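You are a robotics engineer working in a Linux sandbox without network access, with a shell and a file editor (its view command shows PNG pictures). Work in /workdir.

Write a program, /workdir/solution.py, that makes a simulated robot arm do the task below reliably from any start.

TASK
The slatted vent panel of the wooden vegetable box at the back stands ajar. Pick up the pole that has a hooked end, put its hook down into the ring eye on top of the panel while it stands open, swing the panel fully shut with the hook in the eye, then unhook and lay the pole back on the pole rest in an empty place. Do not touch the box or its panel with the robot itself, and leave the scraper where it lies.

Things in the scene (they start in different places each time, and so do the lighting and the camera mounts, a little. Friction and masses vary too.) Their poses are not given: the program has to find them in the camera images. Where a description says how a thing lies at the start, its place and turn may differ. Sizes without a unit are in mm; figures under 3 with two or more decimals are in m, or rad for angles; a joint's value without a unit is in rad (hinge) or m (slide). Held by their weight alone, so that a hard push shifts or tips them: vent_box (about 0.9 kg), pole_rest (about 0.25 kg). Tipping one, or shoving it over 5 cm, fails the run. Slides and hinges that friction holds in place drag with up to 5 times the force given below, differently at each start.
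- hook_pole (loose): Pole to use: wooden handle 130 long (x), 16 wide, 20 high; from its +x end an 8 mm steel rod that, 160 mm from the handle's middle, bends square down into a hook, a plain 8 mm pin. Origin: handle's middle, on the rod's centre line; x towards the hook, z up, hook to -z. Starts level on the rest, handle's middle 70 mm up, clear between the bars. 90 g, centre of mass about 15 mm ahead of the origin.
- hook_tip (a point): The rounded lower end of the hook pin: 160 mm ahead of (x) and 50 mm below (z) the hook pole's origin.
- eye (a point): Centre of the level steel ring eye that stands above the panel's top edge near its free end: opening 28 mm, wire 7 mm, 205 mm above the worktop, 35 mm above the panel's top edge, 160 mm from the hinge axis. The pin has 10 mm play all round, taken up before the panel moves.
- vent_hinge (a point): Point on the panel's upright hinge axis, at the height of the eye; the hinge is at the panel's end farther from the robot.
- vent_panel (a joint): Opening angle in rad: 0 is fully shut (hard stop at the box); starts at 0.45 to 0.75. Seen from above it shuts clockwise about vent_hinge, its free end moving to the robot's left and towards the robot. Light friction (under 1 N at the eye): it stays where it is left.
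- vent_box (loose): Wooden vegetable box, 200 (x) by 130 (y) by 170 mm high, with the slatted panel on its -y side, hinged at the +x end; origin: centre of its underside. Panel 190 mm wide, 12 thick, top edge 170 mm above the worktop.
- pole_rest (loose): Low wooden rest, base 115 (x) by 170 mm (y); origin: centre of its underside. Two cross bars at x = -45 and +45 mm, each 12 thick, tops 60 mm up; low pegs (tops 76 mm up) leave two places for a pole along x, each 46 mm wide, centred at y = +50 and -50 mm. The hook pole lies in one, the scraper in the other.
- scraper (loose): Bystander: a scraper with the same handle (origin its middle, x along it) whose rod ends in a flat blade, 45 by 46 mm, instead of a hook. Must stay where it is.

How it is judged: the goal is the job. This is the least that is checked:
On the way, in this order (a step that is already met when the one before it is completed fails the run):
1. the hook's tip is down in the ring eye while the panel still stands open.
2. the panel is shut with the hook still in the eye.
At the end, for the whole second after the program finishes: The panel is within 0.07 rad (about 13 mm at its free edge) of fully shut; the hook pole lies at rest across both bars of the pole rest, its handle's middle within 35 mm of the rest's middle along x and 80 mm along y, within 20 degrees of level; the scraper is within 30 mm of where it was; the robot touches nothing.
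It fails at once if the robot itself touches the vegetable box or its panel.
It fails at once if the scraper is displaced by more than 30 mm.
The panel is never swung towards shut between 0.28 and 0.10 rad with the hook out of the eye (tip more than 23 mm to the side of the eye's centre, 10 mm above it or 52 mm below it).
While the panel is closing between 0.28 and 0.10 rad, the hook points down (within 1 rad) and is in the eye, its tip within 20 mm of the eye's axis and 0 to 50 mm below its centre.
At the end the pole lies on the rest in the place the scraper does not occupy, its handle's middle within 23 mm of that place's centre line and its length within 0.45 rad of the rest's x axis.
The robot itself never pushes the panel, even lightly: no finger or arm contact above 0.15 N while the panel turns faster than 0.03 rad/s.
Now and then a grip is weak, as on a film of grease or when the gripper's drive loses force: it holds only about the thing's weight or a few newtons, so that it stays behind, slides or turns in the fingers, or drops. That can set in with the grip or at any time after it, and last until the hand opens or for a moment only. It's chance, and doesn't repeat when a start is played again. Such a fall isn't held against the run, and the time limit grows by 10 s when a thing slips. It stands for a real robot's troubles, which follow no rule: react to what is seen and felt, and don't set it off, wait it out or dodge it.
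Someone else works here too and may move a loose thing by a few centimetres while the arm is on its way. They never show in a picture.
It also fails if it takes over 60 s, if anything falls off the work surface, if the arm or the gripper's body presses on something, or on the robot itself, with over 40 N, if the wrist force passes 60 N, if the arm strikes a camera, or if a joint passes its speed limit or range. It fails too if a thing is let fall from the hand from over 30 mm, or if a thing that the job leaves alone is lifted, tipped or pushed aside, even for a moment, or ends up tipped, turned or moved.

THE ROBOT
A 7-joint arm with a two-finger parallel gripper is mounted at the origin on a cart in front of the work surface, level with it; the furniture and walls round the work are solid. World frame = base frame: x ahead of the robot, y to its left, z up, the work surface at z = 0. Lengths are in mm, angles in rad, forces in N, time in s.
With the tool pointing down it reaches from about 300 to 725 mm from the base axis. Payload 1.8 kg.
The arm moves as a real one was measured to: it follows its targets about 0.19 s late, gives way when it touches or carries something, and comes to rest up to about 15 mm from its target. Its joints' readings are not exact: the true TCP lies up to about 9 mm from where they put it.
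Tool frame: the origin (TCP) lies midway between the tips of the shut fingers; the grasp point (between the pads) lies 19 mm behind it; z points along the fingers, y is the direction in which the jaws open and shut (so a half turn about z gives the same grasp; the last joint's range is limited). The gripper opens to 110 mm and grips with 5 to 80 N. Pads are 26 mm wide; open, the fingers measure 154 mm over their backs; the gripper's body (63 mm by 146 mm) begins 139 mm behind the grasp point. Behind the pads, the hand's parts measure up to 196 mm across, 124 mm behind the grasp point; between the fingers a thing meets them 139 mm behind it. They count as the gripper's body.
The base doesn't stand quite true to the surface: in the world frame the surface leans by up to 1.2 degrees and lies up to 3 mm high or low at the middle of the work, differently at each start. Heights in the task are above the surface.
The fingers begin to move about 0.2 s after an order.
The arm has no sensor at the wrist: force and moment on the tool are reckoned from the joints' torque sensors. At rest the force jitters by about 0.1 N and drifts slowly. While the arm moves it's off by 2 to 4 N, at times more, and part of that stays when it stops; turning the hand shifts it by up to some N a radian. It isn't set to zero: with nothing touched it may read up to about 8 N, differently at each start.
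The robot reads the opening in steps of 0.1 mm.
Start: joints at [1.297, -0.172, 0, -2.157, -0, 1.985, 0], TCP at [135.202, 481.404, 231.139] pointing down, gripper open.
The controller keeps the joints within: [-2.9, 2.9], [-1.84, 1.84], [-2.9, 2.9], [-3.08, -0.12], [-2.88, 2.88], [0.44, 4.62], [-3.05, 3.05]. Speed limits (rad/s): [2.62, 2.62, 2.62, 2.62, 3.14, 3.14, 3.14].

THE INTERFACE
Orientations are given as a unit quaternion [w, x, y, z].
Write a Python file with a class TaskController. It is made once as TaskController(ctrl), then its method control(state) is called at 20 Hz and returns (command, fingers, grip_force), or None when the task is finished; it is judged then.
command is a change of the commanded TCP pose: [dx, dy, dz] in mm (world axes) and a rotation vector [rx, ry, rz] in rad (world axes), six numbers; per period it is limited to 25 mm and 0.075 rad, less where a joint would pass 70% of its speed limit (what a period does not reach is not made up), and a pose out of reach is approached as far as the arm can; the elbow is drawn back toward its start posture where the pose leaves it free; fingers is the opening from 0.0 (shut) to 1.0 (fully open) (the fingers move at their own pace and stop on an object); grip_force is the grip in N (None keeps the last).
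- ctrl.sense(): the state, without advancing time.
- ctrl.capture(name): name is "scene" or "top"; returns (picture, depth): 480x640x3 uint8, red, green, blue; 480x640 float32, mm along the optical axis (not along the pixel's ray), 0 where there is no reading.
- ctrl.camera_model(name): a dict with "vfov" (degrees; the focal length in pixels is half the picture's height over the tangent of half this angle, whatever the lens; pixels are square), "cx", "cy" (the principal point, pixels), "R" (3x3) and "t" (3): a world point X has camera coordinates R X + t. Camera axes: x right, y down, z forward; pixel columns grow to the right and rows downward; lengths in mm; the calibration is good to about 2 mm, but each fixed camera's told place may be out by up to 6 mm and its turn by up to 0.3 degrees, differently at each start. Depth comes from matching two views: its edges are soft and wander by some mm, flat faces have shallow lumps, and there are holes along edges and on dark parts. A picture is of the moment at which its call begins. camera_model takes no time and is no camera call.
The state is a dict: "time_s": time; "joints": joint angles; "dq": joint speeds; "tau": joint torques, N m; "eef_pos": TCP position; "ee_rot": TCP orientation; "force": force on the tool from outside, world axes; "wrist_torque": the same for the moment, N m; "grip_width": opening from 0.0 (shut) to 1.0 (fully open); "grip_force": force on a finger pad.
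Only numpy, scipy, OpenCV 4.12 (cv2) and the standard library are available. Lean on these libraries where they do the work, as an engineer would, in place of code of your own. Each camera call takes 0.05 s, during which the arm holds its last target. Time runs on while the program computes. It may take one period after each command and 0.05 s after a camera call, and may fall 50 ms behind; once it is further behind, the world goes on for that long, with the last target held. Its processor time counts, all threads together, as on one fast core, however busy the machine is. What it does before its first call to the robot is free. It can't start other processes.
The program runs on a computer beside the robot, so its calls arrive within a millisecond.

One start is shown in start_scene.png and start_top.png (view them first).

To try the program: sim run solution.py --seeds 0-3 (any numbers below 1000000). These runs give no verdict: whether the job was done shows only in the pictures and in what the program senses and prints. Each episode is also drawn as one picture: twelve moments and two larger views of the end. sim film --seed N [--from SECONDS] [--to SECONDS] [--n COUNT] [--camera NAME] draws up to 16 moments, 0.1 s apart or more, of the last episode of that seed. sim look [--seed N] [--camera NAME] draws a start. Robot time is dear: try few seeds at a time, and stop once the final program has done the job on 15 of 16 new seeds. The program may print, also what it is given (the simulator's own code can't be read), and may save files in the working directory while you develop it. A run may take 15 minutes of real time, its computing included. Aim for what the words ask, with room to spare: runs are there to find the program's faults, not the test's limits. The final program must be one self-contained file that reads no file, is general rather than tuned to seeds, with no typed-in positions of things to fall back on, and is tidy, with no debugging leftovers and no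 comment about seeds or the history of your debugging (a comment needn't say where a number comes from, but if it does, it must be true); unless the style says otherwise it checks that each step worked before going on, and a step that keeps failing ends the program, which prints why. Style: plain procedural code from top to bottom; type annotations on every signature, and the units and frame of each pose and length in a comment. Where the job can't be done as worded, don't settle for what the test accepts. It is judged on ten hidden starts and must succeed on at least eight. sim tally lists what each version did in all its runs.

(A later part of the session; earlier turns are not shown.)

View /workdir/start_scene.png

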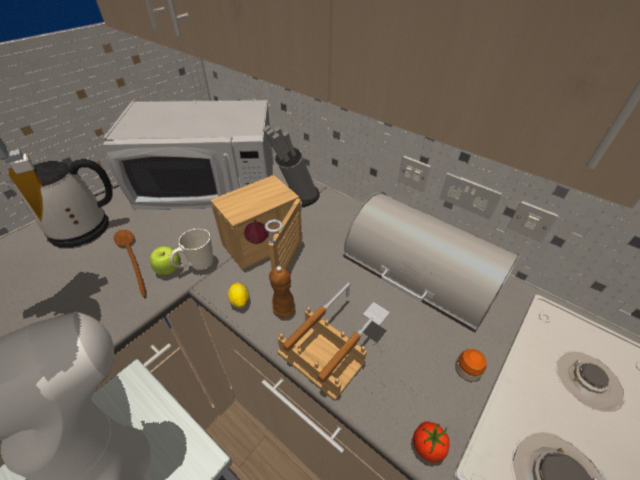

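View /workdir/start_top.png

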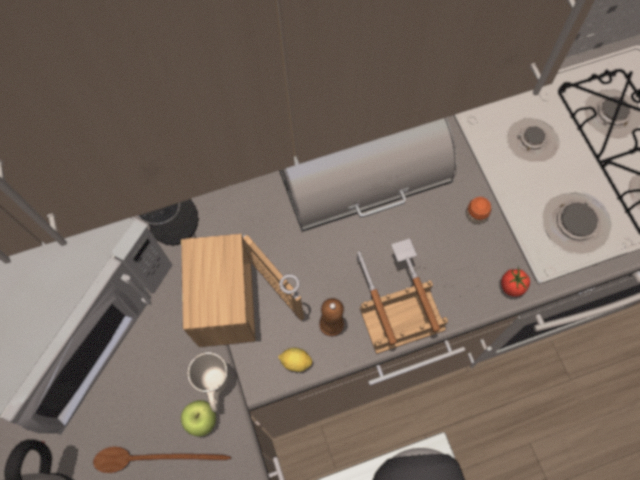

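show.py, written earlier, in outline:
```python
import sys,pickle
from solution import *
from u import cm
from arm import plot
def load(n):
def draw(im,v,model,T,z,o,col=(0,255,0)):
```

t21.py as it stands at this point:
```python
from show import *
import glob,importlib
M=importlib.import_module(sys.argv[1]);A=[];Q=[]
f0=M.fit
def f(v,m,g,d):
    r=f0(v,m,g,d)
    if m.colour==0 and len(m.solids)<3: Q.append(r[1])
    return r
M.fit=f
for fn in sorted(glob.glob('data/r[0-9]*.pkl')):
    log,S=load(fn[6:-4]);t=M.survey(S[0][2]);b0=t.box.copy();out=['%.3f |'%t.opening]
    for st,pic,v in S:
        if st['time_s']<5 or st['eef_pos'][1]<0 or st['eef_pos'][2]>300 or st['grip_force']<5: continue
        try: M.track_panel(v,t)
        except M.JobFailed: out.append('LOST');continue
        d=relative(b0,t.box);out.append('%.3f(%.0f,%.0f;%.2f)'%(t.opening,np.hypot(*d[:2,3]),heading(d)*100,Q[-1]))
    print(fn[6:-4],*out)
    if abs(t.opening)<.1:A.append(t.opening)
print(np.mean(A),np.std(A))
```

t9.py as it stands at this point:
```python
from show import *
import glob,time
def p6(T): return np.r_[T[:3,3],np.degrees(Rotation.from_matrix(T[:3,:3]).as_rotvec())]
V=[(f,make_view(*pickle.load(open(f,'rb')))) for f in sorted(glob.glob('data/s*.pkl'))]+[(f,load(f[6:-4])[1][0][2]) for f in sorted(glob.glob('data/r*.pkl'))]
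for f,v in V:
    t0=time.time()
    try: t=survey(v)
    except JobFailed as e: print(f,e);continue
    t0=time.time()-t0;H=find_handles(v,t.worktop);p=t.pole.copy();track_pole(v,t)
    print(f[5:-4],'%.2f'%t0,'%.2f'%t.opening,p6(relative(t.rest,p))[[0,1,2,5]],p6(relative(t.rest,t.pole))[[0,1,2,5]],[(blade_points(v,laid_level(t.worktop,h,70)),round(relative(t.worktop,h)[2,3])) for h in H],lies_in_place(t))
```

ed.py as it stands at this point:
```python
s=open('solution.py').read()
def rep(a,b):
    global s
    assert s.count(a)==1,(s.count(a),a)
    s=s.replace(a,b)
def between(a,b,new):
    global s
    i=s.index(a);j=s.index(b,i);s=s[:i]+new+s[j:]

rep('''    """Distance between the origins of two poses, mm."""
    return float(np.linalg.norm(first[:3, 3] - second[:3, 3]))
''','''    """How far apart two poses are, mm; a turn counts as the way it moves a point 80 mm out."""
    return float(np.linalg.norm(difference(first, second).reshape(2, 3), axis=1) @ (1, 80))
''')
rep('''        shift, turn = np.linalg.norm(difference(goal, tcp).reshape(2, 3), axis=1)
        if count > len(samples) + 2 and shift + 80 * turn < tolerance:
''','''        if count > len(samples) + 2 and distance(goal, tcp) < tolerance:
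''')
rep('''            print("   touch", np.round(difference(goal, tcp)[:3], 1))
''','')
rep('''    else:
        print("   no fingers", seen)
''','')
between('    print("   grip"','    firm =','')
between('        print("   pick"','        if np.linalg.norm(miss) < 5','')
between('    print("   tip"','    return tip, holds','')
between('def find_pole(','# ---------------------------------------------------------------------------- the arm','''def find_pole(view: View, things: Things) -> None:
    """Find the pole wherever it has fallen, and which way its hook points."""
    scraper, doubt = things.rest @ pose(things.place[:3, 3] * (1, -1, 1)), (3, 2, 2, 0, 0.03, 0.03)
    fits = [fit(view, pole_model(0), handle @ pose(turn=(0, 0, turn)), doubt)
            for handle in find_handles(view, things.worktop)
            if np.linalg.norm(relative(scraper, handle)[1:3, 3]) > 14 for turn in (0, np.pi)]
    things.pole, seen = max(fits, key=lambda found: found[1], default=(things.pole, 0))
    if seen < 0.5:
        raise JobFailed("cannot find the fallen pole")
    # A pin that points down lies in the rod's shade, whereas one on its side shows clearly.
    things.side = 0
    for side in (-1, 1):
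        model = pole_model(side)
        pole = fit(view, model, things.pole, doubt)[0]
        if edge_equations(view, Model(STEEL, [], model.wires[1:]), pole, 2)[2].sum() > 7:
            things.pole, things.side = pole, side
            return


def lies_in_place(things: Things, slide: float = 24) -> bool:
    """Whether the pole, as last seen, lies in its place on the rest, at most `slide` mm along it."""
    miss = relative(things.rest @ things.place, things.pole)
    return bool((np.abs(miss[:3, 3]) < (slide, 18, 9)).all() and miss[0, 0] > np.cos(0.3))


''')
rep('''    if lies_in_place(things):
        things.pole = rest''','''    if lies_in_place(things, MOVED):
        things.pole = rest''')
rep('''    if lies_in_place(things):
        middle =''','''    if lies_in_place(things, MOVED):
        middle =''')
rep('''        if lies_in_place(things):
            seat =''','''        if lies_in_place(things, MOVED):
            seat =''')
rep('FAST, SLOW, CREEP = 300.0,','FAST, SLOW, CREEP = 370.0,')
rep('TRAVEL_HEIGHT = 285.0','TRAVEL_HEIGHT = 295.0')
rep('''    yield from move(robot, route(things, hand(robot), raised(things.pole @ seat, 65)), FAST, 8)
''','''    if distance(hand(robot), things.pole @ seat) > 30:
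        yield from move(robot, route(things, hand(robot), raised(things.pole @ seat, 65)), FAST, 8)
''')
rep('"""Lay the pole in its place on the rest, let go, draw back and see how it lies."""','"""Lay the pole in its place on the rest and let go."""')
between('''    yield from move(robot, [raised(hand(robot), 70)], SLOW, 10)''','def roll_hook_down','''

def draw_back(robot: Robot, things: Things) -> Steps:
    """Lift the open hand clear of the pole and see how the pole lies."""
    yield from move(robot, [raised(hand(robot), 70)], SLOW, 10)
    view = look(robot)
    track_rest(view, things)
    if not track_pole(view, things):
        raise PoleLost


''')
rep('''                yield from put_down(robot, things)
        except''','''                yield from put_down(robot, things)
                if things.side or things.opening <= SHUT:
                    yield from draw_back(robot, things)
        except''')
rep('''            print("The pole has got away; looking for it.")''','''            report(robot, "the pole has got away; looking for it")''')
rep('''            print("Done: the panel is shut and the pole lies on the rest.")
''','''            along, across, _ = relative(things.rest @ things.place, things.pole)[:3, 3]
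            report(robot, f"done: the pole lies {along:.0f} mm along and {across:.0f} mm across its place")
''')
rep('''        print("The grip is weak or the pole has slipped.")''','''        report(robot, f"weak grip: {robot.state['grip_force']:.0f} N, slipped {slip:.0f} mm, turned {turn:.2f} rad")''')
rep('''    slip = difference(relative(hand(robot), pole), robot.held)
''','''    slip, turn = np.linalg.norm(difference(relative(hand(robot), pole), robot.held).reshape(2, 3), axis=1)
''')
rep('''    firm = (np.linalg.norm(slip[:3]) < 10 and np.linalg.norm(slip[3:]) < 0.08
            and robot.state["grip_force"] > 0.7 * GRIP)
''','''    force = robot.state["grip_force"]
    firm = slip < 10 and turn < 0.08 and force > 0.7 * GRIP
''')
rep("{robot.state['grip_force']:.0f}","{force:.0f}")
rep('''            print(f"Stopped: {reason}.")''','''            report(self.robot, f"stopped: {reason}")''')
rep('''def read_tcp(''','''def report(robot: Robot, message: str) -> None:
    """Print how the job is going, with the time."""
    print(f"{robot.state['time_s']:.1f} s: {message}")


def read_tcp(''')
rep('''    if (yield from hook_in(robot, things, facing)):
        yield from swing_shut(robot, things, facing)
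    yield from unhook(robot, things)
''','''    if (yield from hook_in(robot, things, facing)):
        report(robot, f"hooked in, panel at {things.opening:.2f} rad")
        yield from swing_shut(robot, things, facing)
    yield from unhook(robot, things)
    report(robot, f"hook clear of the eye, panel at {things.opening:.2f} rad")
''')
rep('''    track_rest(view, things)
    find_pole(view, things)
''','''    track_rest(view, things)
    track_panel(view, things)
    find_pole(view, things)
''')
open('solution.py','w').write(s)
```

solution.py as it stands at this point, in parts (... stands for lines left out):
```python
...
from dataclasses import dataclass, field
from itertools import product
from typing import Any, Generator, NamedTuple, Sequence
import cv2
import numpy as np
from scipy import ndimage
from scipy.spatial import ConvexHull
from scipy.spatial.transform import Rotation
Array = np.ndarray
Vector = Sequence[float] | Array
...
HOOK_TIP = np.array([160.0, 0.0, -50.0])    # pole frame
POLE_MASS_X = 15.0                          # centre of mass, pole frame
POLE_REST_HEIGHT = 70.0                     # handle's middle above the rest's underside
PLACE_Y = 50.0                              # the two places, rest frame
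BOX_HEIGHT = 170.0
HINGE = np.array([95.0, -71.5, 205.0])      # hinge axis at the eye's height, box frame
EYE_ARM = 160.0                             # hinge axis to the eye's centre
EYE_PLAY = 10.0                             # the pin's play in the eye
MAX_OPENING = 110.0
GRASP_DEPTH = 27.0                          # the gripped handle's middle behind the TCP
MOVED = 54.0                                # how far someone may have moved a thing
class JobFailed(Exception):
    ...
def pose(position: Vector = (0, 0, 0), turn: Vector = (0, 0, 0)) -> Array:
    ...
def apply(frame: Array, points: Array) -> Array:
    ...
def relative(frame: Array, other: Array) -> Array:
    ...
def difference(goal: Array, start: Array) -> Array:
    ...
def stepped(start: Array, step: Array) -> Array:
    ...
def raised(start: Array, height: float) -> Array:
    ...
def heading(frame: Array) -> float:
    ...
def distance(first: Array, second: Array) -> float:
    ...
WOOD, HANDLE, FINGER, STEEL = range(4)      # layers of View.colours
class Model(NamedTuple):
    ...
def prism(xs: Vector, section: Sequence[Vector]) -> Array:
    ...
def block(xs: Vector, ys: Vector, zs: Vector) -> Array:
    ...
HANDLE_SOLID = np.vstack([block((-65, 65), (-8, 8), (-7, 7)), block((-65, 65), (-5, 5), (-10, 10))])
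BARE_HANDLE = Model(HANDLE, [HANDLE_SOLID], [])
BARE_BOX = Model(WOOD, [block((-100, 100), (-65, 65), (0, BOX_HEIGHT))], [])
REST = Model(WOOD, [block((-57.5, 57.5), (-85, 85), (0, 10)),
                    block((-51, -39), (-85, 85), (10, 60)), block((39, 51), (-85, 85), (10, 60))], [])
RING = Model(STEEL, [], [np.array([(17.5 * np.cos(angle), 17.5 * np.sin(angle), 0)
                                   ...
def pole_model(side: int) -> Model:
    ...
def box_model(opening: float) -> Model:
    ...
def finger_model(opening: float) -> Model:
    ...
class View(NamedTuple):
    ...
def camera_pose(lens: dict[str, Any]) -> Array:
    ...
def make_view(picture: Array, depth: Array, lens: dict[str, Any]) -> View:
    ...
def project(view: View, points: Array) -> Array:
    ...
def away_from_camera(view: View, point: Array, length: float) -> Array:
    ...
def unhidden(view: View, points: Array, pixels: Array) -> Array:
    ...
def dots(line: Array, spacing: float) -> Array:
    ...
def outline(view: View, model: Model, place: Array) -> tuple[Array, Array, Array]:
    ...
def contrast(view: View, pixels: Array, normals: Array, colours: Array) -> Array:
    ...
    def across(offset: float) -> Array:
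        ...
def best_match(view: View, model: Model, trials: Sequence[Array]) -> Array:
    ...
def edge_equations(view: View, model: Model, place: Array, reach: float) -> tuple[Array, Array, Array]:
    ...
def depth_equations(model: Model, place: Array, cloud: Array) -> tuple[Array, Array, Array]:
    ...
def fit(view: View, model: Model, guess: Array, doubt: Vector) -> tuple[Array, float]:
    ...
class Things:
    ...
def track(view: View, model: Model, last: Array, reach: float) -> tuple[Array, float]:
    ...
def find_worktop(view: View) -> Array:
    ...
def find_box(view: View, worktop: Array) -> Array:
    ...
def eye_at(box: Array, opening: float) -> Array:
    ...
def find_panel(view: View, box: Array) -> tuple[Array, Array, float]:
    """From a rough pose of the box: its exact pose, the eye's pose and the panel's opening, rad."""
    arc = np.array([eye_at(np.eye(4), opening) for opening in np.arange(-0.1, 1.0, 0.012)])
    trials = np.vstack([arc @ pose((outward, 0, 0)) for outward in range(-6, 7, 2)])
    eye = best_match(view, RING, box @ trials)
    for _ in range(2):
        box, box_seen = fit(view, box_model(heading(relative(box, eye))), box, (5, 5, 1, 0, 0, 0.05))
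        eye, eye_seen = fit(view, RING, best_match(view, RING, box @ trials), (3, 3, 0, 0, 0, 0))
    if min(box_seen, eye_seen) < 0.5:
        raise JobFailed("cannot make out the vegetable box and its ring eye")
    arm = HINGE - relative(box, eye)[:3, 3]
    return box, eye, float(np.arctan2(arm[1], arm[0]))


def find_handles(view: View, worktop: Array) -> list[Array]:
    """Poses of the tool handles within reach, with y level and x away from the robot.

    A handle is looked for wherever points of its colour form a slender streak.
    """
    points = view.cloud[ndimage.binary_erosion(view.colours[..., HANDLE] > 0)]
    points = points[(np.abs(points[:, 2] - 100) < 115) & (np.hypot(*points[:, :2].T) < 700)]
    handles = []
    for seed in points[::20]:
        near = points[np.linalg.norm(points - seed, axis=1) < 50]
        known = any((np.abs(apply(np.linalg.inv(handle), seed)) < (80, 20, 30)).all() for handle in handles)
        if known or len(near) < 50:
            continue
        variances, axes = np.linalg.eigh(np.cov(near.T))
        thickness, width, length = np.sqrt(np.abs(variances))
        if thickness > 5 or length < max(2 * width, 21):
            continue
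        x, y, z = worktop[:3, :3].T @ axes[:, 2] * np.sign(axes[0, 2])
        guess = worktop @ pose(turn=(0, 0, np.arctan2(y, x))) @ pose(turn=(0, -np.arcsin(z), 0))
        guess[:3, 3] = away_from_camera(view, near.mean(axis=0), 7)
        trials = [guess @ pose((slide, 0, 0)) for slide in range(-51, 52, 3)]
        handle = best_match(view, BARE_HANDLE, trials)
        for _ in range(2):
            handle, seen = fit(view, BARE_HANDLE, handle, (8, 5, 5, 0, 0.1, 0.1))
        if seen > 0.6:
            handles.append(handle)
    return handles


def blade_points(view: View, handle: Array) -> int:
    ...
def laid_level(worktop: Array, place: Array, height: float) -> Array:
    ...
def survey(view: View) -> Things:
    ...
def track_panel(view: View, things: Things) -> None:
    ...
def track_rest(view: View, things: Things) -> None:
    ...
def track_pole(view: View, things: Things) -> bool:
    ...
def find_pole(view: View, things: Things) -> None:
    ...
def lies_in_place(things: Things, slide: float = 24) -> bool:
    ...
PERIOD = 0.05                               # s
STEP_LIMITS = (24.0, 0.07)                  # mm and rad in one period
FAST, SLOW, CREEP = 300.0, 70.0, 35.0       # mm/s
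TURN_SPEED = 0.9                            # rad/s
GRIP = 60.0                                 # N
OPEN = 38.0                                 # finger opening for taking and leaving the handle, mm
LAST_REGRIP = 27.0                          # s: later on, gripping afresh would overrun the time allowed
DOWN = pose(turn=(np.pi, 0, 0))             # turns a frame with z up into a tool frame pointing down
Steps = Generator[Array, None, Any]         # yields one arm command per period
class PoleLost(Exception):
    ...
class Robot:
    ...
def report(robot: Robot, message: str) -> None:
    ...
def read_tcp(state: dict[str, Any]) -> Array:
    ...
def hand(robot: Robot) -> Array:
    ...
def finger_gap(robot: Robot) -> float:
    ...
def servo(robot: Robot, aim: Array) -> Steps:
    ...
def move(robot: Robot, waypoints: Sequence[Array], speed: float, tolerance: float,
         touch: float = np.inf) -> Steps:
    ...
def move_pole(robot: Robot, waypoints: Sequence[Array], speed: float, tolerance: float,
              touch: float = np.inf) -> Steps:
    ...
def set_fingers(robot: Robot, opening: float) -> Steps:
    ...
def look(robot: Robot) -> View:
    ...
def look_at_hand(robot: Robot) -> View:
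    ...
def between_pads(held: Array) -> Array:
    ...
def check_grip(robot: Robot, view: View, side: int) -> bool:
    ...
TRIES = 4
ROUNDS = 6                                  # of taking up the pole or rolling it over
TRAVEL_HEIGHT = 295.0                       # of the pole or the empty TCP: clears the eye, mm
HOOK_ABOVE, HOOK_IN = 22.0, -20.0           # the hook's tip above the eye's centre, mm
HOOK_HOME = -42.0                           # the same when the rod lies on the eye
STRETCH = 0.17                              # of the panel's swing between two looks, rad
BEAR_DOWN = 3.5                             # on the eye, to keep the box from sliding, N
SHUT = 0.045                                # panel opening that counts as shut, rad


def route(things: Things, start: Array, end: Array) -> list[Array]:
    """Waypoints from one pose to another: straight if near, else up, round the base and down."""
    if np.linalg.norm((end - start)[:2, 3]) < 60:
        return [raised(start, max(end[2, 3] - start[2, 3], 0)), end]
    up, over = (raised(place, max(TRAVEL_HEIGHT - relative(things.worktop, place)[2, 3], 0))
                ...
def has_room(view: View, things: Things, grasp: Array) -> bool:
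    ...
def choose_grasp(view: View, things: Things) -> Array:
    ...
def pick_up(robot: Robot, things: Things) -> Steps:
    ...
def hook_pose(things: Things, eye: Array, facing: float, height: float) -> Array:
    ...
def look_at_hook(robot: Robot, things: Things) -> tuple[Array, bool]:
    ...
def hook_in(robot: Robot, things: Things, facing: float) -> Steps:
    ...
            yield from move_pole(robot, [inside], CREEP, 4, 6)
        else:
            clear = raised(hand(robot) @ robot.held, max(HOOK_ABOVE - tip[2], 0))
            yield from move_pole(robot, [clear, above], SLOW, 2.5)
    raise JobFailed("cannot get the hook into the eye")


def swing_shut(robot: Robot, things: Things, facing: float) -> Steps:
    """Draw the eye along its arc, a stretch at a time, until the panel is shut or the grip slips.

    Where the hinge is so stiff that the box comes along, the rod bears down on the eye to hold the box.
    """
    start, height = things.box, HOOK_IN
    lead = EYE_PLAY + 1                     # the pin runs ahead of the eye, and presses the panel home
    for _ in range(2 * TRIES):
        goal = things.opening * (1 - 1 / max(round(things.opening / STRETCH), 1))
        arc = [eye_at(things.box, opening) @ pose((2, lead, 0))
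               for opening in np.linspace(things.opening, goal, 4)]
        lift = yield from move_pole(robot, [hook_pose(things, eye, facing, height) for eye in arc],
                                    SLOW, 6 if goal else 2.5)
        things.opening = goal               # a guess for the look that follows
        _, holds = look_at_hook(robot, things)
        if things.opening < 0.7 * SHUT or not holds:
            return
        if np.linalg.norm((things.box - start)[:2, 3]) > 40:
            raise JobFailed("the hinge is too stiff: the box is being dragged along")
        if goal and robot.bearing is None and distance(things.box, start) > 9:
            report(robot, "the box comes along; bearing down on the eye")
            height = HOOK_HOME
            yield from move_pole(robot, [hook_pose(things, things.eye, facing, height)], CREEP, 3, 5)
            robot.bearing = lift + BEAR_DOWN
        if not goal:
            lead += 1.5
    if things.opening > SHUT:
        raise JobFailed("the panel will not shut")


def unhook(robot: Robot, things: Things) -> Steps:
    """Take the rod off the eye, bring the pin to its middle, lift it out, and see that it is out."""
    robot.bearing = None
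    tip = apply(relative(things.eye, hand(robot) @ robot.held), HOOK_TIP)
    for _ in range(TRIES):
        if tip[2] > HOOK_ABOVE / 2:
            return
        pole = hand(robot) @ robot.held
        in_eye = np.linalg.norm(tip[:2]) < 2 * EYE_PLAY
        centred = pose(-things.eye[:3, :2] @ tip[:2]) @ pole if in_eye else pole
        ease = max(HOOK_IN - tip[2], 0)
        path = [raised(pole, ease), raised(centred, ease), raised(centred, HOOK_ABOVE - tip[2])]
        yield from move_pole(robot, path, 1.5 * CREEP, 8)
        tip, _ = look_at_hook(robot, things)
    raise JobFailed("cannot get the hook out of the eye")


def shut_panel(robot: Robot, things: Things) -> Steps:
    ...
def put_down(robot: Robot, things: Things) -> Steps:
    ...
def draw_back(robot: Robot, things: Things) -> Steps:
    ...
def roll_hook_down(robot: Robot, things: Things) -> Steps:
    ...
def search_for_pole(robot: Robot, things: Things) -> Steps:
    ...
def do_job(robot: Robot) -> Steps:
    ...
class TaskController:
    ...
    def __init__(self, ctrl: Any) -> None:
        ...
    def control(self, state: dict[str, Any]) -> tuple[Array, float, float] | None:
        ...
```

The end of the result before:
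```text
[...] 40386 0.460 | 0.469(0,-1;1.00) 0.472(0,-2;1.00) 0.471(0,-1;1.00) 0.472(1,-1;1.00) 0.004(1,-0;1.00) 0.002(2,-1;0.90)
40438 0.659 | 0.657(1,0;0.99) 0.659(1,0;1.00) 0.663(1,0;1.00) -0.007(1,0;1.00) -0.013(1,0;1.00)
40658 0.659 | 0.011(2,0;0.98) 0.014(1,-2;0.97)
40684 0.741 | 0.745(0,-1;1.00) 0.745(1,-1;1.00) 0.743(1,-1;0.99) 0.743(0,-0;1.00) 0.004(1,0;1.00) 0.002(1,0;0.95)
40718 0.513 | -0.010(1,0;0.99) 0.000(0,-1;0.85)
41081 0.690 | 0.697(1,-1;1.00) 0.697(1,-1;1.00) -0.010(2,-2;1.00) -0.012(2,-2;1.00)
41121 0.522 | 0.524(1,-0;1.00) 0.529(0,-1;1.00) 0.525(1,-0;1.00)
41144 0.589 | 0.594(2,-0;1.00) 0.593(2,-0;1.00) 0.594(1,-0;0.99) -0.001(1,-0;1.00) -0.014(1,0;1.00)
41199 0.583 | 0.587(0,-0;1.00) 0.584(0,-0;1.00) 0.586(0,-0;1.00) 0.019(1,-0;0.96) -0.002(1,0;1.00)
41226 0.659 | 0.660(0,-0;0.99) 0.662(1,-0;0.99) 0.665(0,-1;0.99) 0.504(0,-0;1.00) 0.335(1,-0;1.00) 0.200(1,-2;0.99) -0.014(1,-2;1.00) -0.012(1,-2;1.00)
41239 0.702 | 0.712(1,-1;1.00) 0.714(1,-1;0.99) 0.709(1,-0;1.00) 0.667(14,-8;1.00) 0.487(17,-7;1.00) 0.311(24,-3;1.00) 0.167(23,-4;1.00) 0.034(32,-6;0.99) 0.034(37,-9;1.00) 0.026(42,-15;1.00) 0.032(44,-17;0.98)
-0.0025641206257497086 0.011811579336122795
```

```bash
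cd /workdir && cat > t22.py <<'E'
from show import *
ims=[]
for n,ts in (('41239',(24.7,26.8,31.6)),('41226',(22.7,)),('39460',(-1,)),('40658',(-1,))):
    log,S=load(n);t=survey(S[0][2])
    K=[s for s in S if s[0]['eef_pos'][1]>0 and s[0]['grip_force']>5]
    for x in ts:
        st,pic,v=K[-1] if x<0 else min(K,key=lambda s:abs(s[0]['time_s']-x));track_panel(v,t)
        o=project(v,apply(t.box,np.array([0,-60,130.]))).astype(int)-[50,50];sl=np.s_[o[1]:o[1]+100,o[0]:o[0]+100];z=6
        im=cv2.resize(pic[sl][...,::-1],None,fx=z,fy=z,interpolation=2);cv2.putText(im,'%s %.3f'%(n,t.opening),(2,20),0,.7,(0,255,255));ims.append(im)
cv2.imwrite('a.png',np.vstack([np.hstack(ims[:3]),np.hstack(ims[3:])]))
log,S=load('41239');trace([l for l in log if 15<l[0]['time_s']<32],'b.png')
E
python t22.py
```

View /workdir/a.png

View /workdir/b.png

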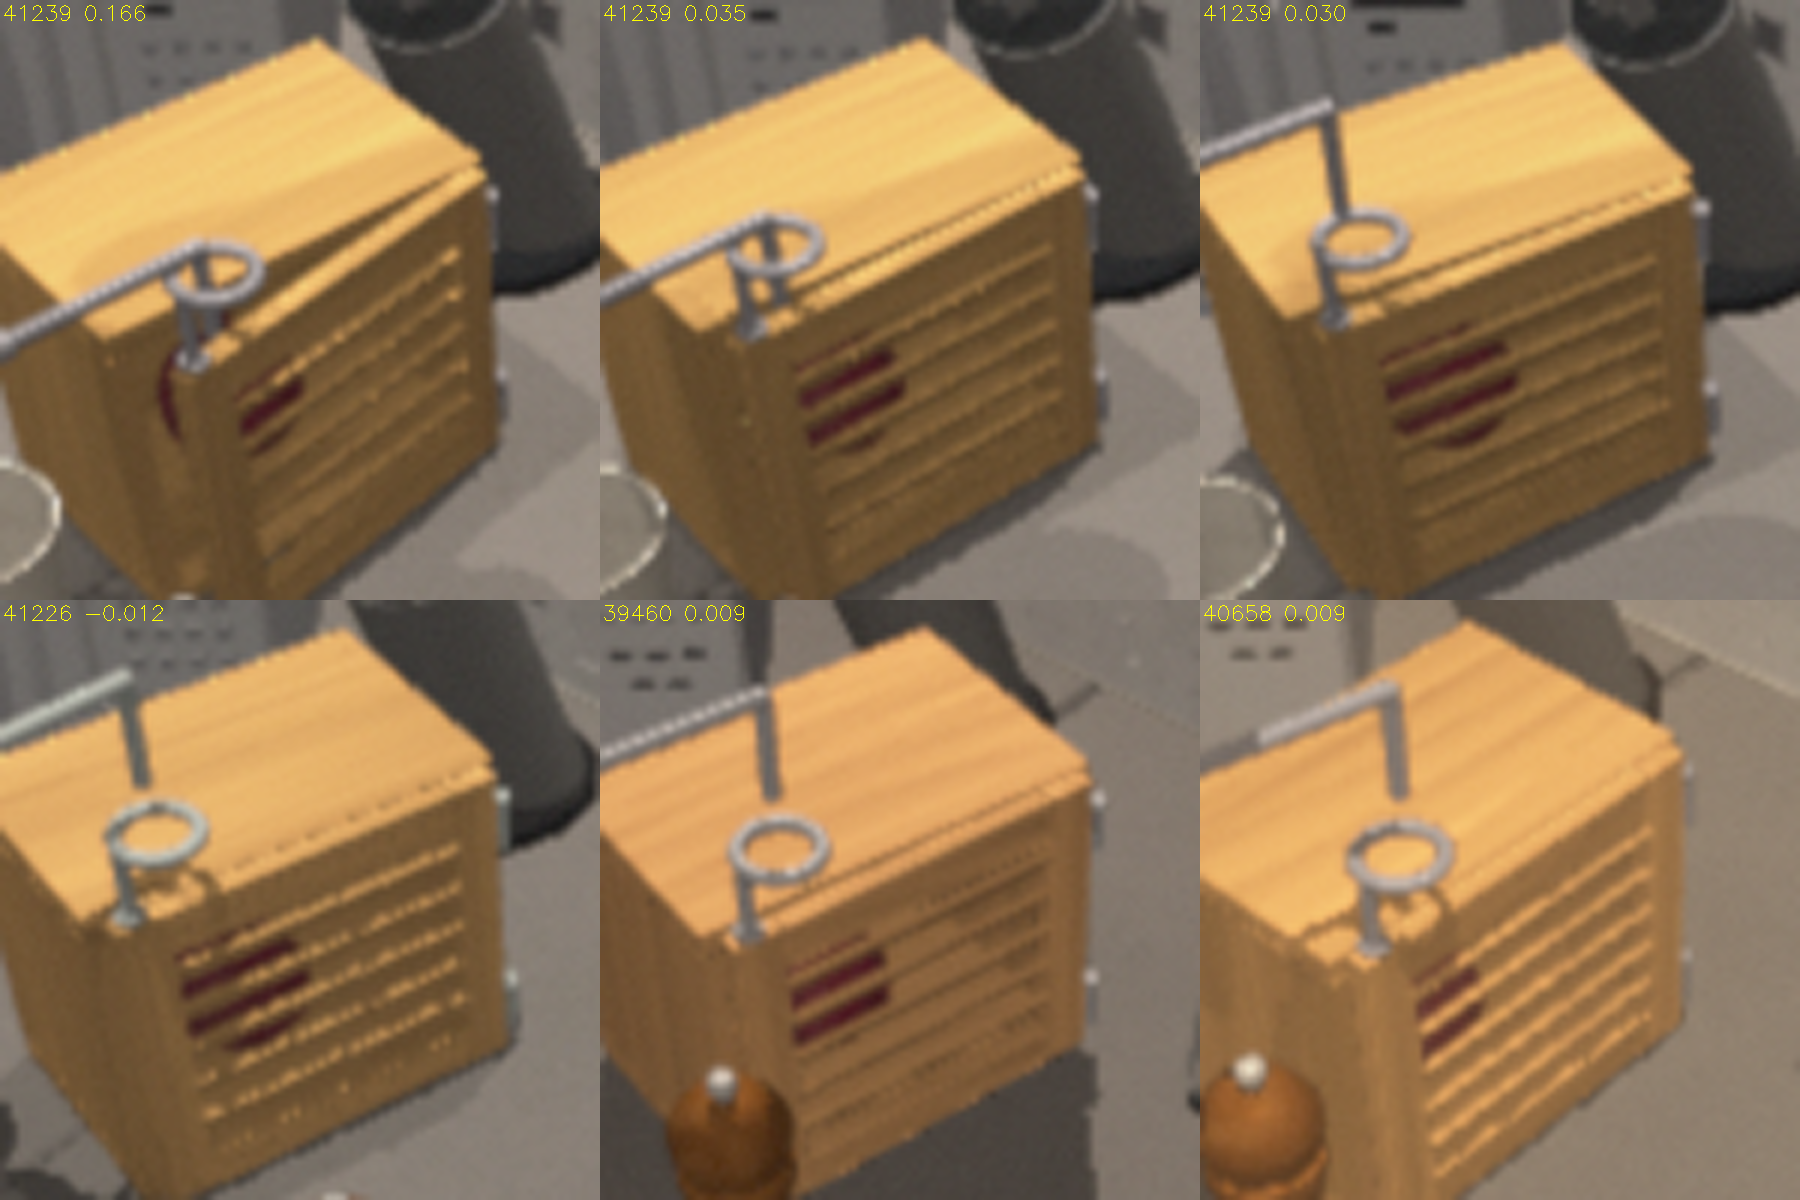

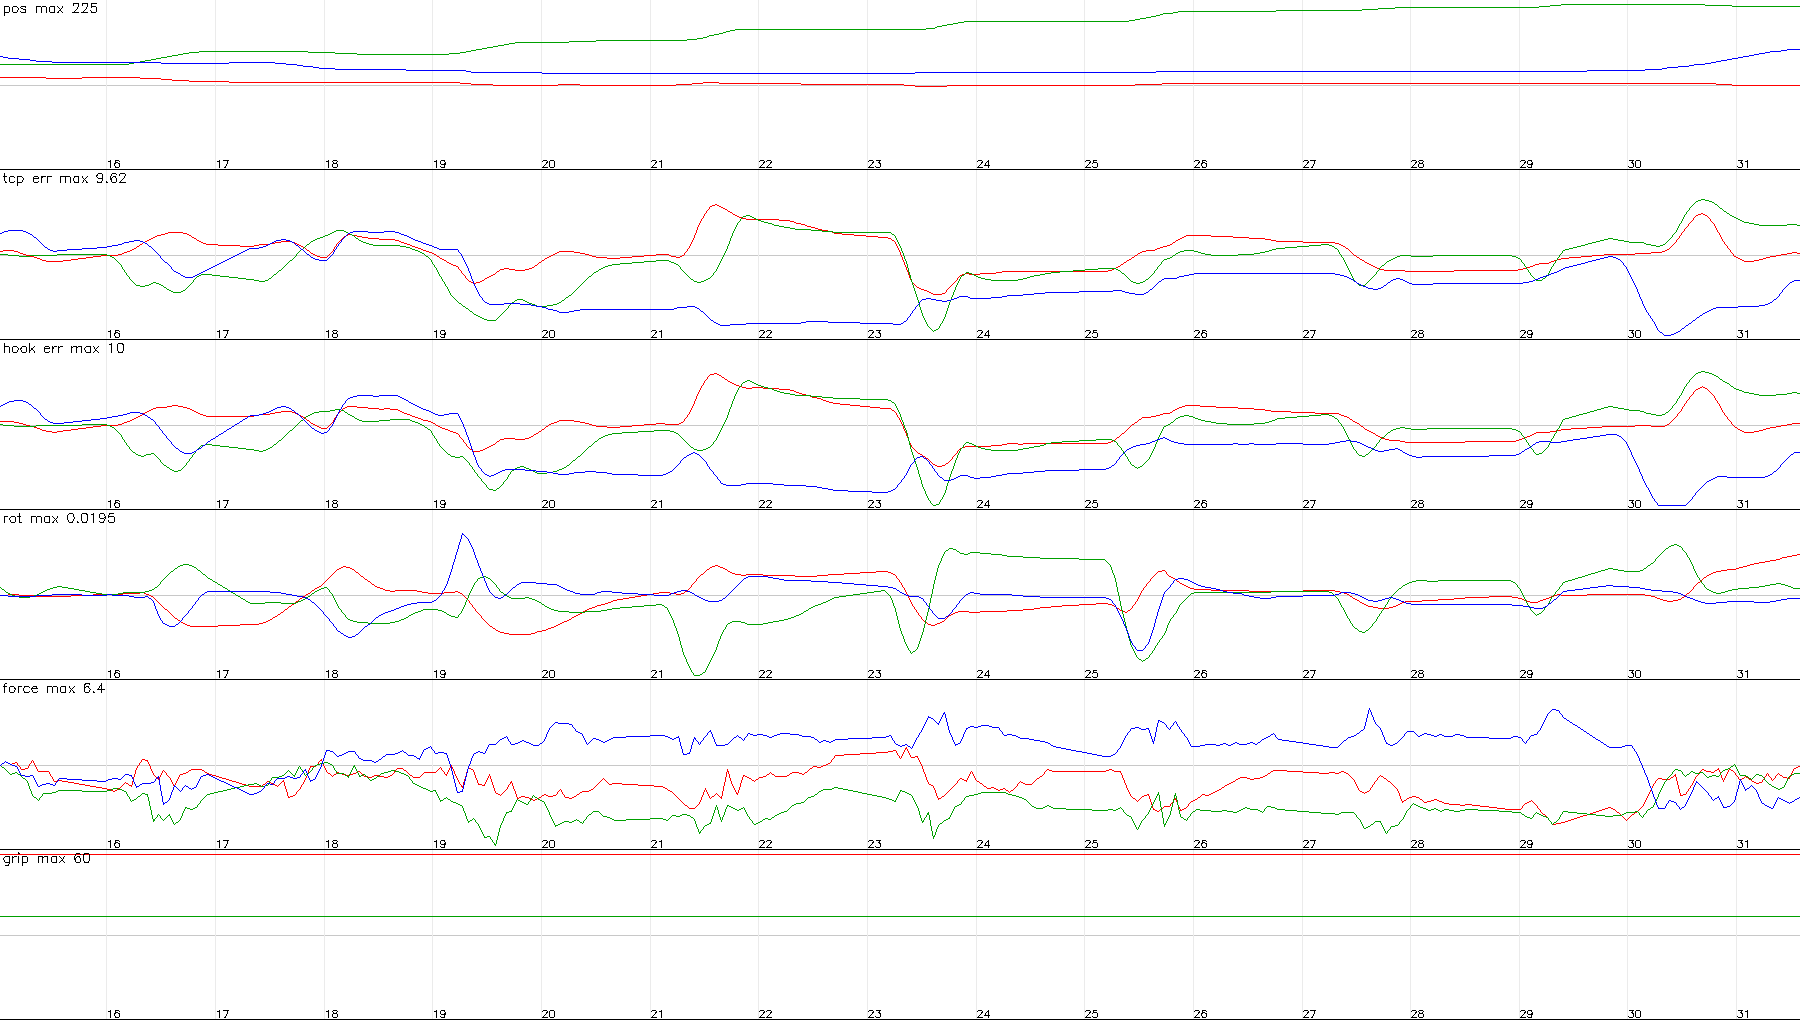

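```bash
cd /workdir && cat > ed5.py <<'E'
exec(open('ed.py').read().split("rep('''    \"\"\"Distance")[0])
rep('''SHUT = 0.045                                # panel opening that counts as shut, rad
''','''PINCH = 0.035                               # opening at which a pin that deep meets the box, rad
SHUT = 0.05                                 # greatest opening that counts as shut, rad
''')
between('def swing_shut(','def unhook(','''def draw_eye(robot: Robot, things: Things, facing: float, goal: float) -> Steps:
    """Draw the eye along its arc to the opening `goal`, rad. Returns the upward force reading, N."""
    # Eye frame, mm: the pin runs ahead and presses the panel home. It keeps a little towards the
    # hinge, where its push is least apt to turn the box.
    lead = pose((2, EYE_PLAY + 1.5, 0))
    height = HOOK_IN if robot.bearing is None else HOOK_HOME
    arc = [hook_pose(things, eye_at(things.box, opening) @ lead, facing, height)
           for opening in np.linspace(things.opening, goal, 4)]
    return (yield from move_pole(robot, arc, SLOW, 6 if goal else 2.5))


def swing_shut(robot: Robot, things: Things, facing: float) -> Steps:
    """Swing the panel a stretch at a time until it is shut or the grip slips.

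    Where the hinge is so stiff that the box comes along, the rod bears down on the eye to hold the box.
    """
    start, last_pushes = things.box, 0
    for _ in range(3 * TRIES):
        goal = things.opening * (1 - 1 / max(round(things.opening / STRETCH), 1))
        lift = yield from draw_eye(robot, things, facing, goal if robot.bearing is None else max(goal, PINCH))
        _, holds = look_at_hook(robot, things)
        last_pushes += things.opening < SHUT
        if not holds or things.opening < 0.4 * SHUT or last_pushes > 2:
            return
        if np.linalg.norm((things.box - start)[:2, 3]) > 42:
            raise JobFailed("the hinge is too stiff: the box is being dragged along")
        nearly_shut = things.opening < 2 * PINCH
        if robot.bearing is None and not nearly_shut and distance(things.box, start) > 7:
            report(robot, "the box comes along; bearing down on the eye")
            yield from move_pole(robot, [hook_pose(things, things.eye, facing, HOOK_HOME)], CREEP, 3, 5)
            robot.bearing = lift + BEAR_DOWN
        elif robot.bearing is not None and nearly_shut:
            robot.bearing = None
            yield from move(robot, [raised(hand(robot), HOOK_IN - HOOK_HOME)], SLOW, 5)
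    raise JobFailed("the panel will not shut")


''')
rep('''    for _ in range(2):
        box, box_seen = fit(view, box_model(heading(relative(box, eye))), box, (5, 5, 1, 0, 0, 0.05))
        eye, eye_seen = fit(view, RING, best_match(view, RING, box @ trials), (3, 3, 0, 0, 0, 0))
''','''    box, box_seen = fit(view, box_model(heading(relative(box, eye))), box, (5, 5, 1, 0, 0, 0.05))
    eye, eye_seen = fit(view, RING, best_match(view, RING, box @ trials), (3, 3, 0, 0, 0, 0))
''')
rep('''    eye = best_match(view, RING, box @ trials)
''','''    eye = best_match(view, RING, box @ trials)
''')
open('solution.py','w').write(s)
E
python ed5.py; python t21.py solution | cut -c1-230; python t9.py | cut -c1-120 | head -70
```

```text
38896 0.654 | 0.660(0,-1;1.00) 0.659(0,-0;1.00) 0.660(1,-1;1.00) -0.016(2,0;1.00) -0.013(1,0;1.00)
39392 0.586 |
39460 0.621 | 0.631(1,-1;1.00) 0.631(0,-1;1.00) 0.630(1,-1;1.00) 0.016(0,0;1.00) 0.012(0,-1;0.87)
39472 0.740 | 0.741(1,-0;1.00) 0.744(1,-0;1.00) 0.742(0,-0;1.00) 0.010(2,-0;0.99) -0.006(1,-1;0.92)
39725 0.456 | 0.457(0,-0;1.00) 0.456(0,-0;1.00) 0.456(0,0;1.00) -0.005(0,0;0.99) -0.008(0,0;1.00)
39874 0.489 | 0.490(1,-0;1.00) 0.498(0,-1;1.00) 0.000(1,-0;1.00) -0.002(0,-0;0.98)
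39876 0.482 | 0.488(0,-1;0.99) 0.484(1,-0;1.00) -0.011(1,0;1.00) -0.007(0,-0;1.00)
39906 0.673 | 0.674(1,0;0.95) 0.677(0,-0;0.99) 0.679(1,-0;0.97) -0.010(0,0;0.99) -0.005(1,0;0.99)
40266 0.456 | 0.459(1,-1;0.99) 0.464(1,-1;1.00) -0.004(3,0;1.00) -0.020(4,1;1.00)
40385 0.652 | 0.654(1,-1;1.00) 0.651(1,-0;1.00) 0.657(1,-1;1.00) 0.654(2,-1;1.00) 0.664(0,-1;0.99) 0.008(2,0;1.00) -0.009(1,-2;1.00) 0.005(2,-3;1.00)
40386 0.460 | 0.470(0,-1;1.00) 0.473(0,-2;1.00) 0.470(0,-1;1.00) 0.474(1,-1;1.00) 0.004(2,0;1.00) 0.002(2,-1;0.90)
40438 0.659 | 0.659(0,0;0.99) 0.658(0,0;1.00) 0.663(1,0;1.00) -0.009(1,0;1.00) -0.012(0,0;1.00)
40658 0.659 | 0.007(2,0;0.99) 0.014(0,-2;0.97)
40684 0.741 | 0.745(0,-1;1.00) 0.745(1,-1;1.00) 0.742(1,-0;0.99) 0.744(1,-0;1.00) 0.004(1,0;1.00) 0.003(1,0;0.95)
40718 0.512 | -0.011(1,0;0.99) -0.001(0,-0;0.85)
41081 0.690 | 0.696(1,-1;1.00) 0.696(1,-1;1.00) -0.011(2,-2;1.00) -0.011(3,-2;1.00)
41121 0.522 | 0.523(1,0;1.00) 0.530(0,-1;1.00) 0.526(0,-1;1.00)
41144 0.589 | 0.594(1,-0;1.00) 0.593(2,-0;1.00) 0.593(1,-0;0.99) -0.003(2,0;1.00) -0.011(1,-0;1.00)
41199 0.583 | 0.586(0,-0;1.00) 0.585(1,-0;1.00) 0.586(0,-1;1.00) 0.013(2,-0;0.97) -0.002(1,0;1.00)
41226 0.658 | 0.661(0,-0;1.00) 0.661(1,-0;0.99) 0.665(0,-1;0.99) 0.504(0,-0;1.00) 0.336(1,-0;1.00) 0.201(1,-2;0.99) -0.014(1,-2;1.00) -0.011(1,-2;1.00)
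41239 0.702 | 0.711(1,-1;1.00) 0.713(1,-1;0.99) 0.708(1,-0;1.00) 0.667(14,-8;1.00) 0.487(17,-7;1.00) 0.311(24,-3;1.00) 0.167(23,-3;1.00) 0.033(32,-6;0.99) 0.034(37,-9;1.00) 0.026(42,-15;1.00) 0.028(43,-17;0.98)
-0.0024099256388190006 0.01091220908956205
s38423 0.28 0.69 [  4.6 -48.9  69.6   0.1] [  4.1 -49.2  68.8   0.1] [(3, 1), (0, 1), (27, 68), (0, 68)] True
s38512 0.36 0.69 [ -3.2 -49.4  69.5   0.5] [ -3.3 -49.6  68.9   0.5] [(28, 69), (0, 69)] True
s39044 0.32 0.66 [ -1.8 -49.5  69.4   0.4] [ -1.9 -49.7  69.    0.2] [(0, 2), (33, 69), (0, 69)] True
s39363 0.37 0.72 [ 4.2 50.2 69.4  3.2] [ 1.  51.4 69.   0.2] [(0, 5), (1, 74), (42, 70)] True
s39392 0.33 0.59 [  1.5 -49.1  69.5   0.5] [  2.  -49.2  69.2   0.4] [(34, 68), (0, 69)] True
s39681 0.28 0.55 [-2.2 52.  69.3  0.7] [-2.5 51.5 68.5  0.3] [(2, 2), (0, 4), (1, 67), (35, 68)] True
s39814 0.30 0.62 [ 8.5 51.2 69.6  0.1] [ 8.3 51.  69.  -0. ] [(0, 69), (47, 68)] True
s39874 0.33 0.49 [  2.1 -49.3  69.3  -0.1] [  2.2 -49.4  69.1  -0.2] [(1, -1), (0, 0), (33, 70), (0, 69)] True
s39906 0.31 0.67 [  6.4 -49.1  69.5   0.4] [  6.7 -49.6  68.6  -0. ] [(25, 68), (0, 67)] True
s40162 0.40 0.46 [  5.9 -49.6  69.5   0.3] [  5.7 -49.8  69.    0.3] [(29, 68), (0, 69)] True
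s40266 0.39 0.46 [ 0.3 50.5 69.4  0.2] [ 0.1 50.6 69.3  0.2] [(0, 70), (50, 69)] True
s40385 0.23 0.65 [ 3.1 51.5 69.4  0. ] [ 3.  51.3 69.3 -0.2] [(0, 70), (49, 69)] True
s40386 0.25 0.46 [  2.1 -49.3  69.4   0.2] [  1.9 -49.4  69.    0.1] [(0, 1), (38, 69), (0, 69)] True
s40438 0.30 0.66 [ -2.1 -49.3  69.4   0.6] [ -1.6 -49.5  69.1   0.4] [(0, 1), (31, 69), (0, 69)] True
s40512 0.25 0.72 [-2.3 50.5 69.5  1. ] [-2.2 50.1 69.   0.5] [(0, 68), (44, 68)] True
s40568 0.41 0.48 [  8.3 -49.4  69.5   0.5] [  8.2 -49.6  69.    0.4] [(1, -1), (0, 2), (35, 69), (0, 69)] True
s40756 0.51 0.45 [  6.9 -49.6  69.4   0.1] [  7.  -49.6  69.4   0.3] [(39, 69), (0, 70)] True
s40837 0.40 0.46 [  3.1 -50.1  69.5   0.3] [  3.1 -50.1  69.4   0.4] [(0, 3), (26, 70), (0, 70)] True
s41097 0.30 0.57 [ 0.5 50.7 69.5 -0.1] [ 0.4 50.7 69.4 -0.2] [(0, 3), (0, 70), (35, 69)] True
s41099 0.26 0.69 [  4.2 -49.9  69.4   0.2] [  4.1 -50.1  69.    0.1] [(27, 70), (0, 69)] True
s41121 0.30 0.52 [ -0.8 -49.5  69.7   0.5] [ -1.1 -49.8  69.    0.4] [(33, 68), (0, 68)] True
s41199 0.39 0.58 [  9.  -49.7  69.3   0.3] [  8.9 -49.8  68.8   0.2] [(35, 70), (0, 69)] True
s41226 0.42 0.66 [ 8.1 50.9 69.4  0. ] [ 8.3 50.8 68.9  0. ] [(1, 1), (0, 4), (0, 68), (36, 69)] True
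s41239 0.39 0.70 [ 6.1 51.1 69.5 -0.3] [ 5.6 51.  69.1 -0. ] [(0, 69), (48, 69)] True
s41253 0.38 0.52 [ -3.  -49.4  69.4   0.4] [ -3.3 -49.5  69.1   0.4] [(26, 69), (0, 69)] True
s41297 0.32 0.63 [  6.2 -49.5  69.5   0.6] [  6.  -49.7  68.9   0.4] [(28, 67), (0, 68)] True
s41357 0.33 0.66 [-0.7 50.1 69.5  0.2] [-0.9 49.9 69.2  0.1] [(0, 69), (39, 69)] True
s41415 0.35 0.56 [ 1.9 51.6 69.6  0.8] [ 1.8 51.  69.1  0.1] [(0, 68), (35, 68)] True
s41848 0.46 0.66 [ 3.3 51.7 69.3  0.5] [ 3.  51.4 68.9  0.2] [(0, 2), (0, 69), (39, 69)] True
s42181 0.43 0.53 [  1.9 -49.9  69.4   0.4] [  1.9 -50.   69.3   0.3] [(0, 0), (33, 69), (0, 70)] True
r38896 0.44 0.65 [  2.9 -49.8  69.4   0.4] [  2.7 -49.9  69.1   0.4] [(0, 5), (29, 68), (0, 69)] True
r39392 0.35 0.59 [  1.6 -49.   69.5   0.5] [  2.2 -49.1  69.2   0.3] [(34, 68), (0, 69)] True
r39460 0.25 0.62 [  3.1 -49.2  69.5   0.8] [  3.1 -49.4  69.5   0.5] [(40, 70), (0, 70)] True
r39472 0.27 0.74 [ 8.7 51.6 69.2  0. ] [ 8.5 51.5 68.9  0.2] [(0, 4), (0, 69), (46, 70)] True
r39725 0.54 0.46 [  7.1 -49.3  69.5  -0. ] [  6.7 -49.4  68.8   0. ] [(28, 68), (0, 68)] True
r39874 0.35 0.49 [  2.1 -49.3  69.3  -0.1] [  2.3 -49.3  69.1  -0.2] [(1, -1), (0, 1), (34, 70), (0, 69)] True
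r39876 0.27 0.48 [  3.  -49.2  69.6   0.3] [  3.  -49.3  69.    0.2] [(0, 3), (33, 67), (0, 68)] True
r39906 0.35 0.67 [  6.3 -49.1  69.5   0.2] [  6.6 -49.6  68.6  -0.1] [(25, 68), (0, 67)] True
r40266 0.36 0.46 [ 0.3 50.5 69.4  0.2] [ 0.1 50.5 69.3  0.3] [(0, 70), (52, 69)] True
r40385 0.22 0.65 [ 3.2 51.5 69.4 -0.1] [ 2.9 51.4 69.3 -0.3] [(0, 70), (49, 69)] True
r40386 0.26 0.46 [  2.2 -49.3  69.4   0.3] [  2.1 -49.4  69.    0.2] [(0, 1), (38, 69), (0, 69)] True
r40438 0.31 0.66 [ -2.  -49.4  69.4   0.6] [ -1.6 -49.5  69.1   0.4] [(0, 1), (31, 69), (0, 69)] True
r40658 0.23 0.66 [  5.6 -49.7  69.4  -0.1] [  5.5 -49.8  69.   -0.1] [(32, 68), (0, 69)] True
r40684 0.28 0.74 [11.7 52.3 69.4  1.1] [11.4 51.7 68.8  0.4] [(0, 2), (0, 67), (35, 69)] True
r40718 0.50 0.51 [-2.9 50.6 69.5  0.2] [-3.1 50.5 69.   0.2] [(0, 1), (0, 0), (0, 69), (44, 69)] True
r41081 0.40 0.69 [  3.9 -49.2  69.6   0.6] [  4.  -49.6  68.9   0.5] [(0, 0), (28, 70), (0, 68)] True
r41121 0.30 0.52 [ -0.8 -49.5  69.7   0.4] [ -1.1 -49.8  69.    0.4] [(33, 68), (0, 68)] True
r41144 0.46 0.59 [  0.6 -48.9  69.5   0.4] [  0.2 -49.1  68.9   0.3] [(27, 69), (0, 69)] True
r41199 0.40 0.58 [  9.1 -49.7  69.3   0.2] [  8.8 -49.8  68.8   0.2] [(35, 70), (0, 68)] True
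r41226 0.43 0.66 [ 8.2 50.9 69.4  0.2] [ 8.  50.7 68.9  0.2] [(0, 4), (0, 68), (36, 69)] True
r41239 0.38 0.70 [ 6.1 51.1 69.5 -0.3] [ 5.6 51.  69.1  0.1] [(0, 69), (47, 69)] True
rexp1 0.38 0.70 [ 6.1 51.1 69.5 -0.3] [ 5.6 51.  69.1  0.1] [(0, 69), (47, 69)] True
```

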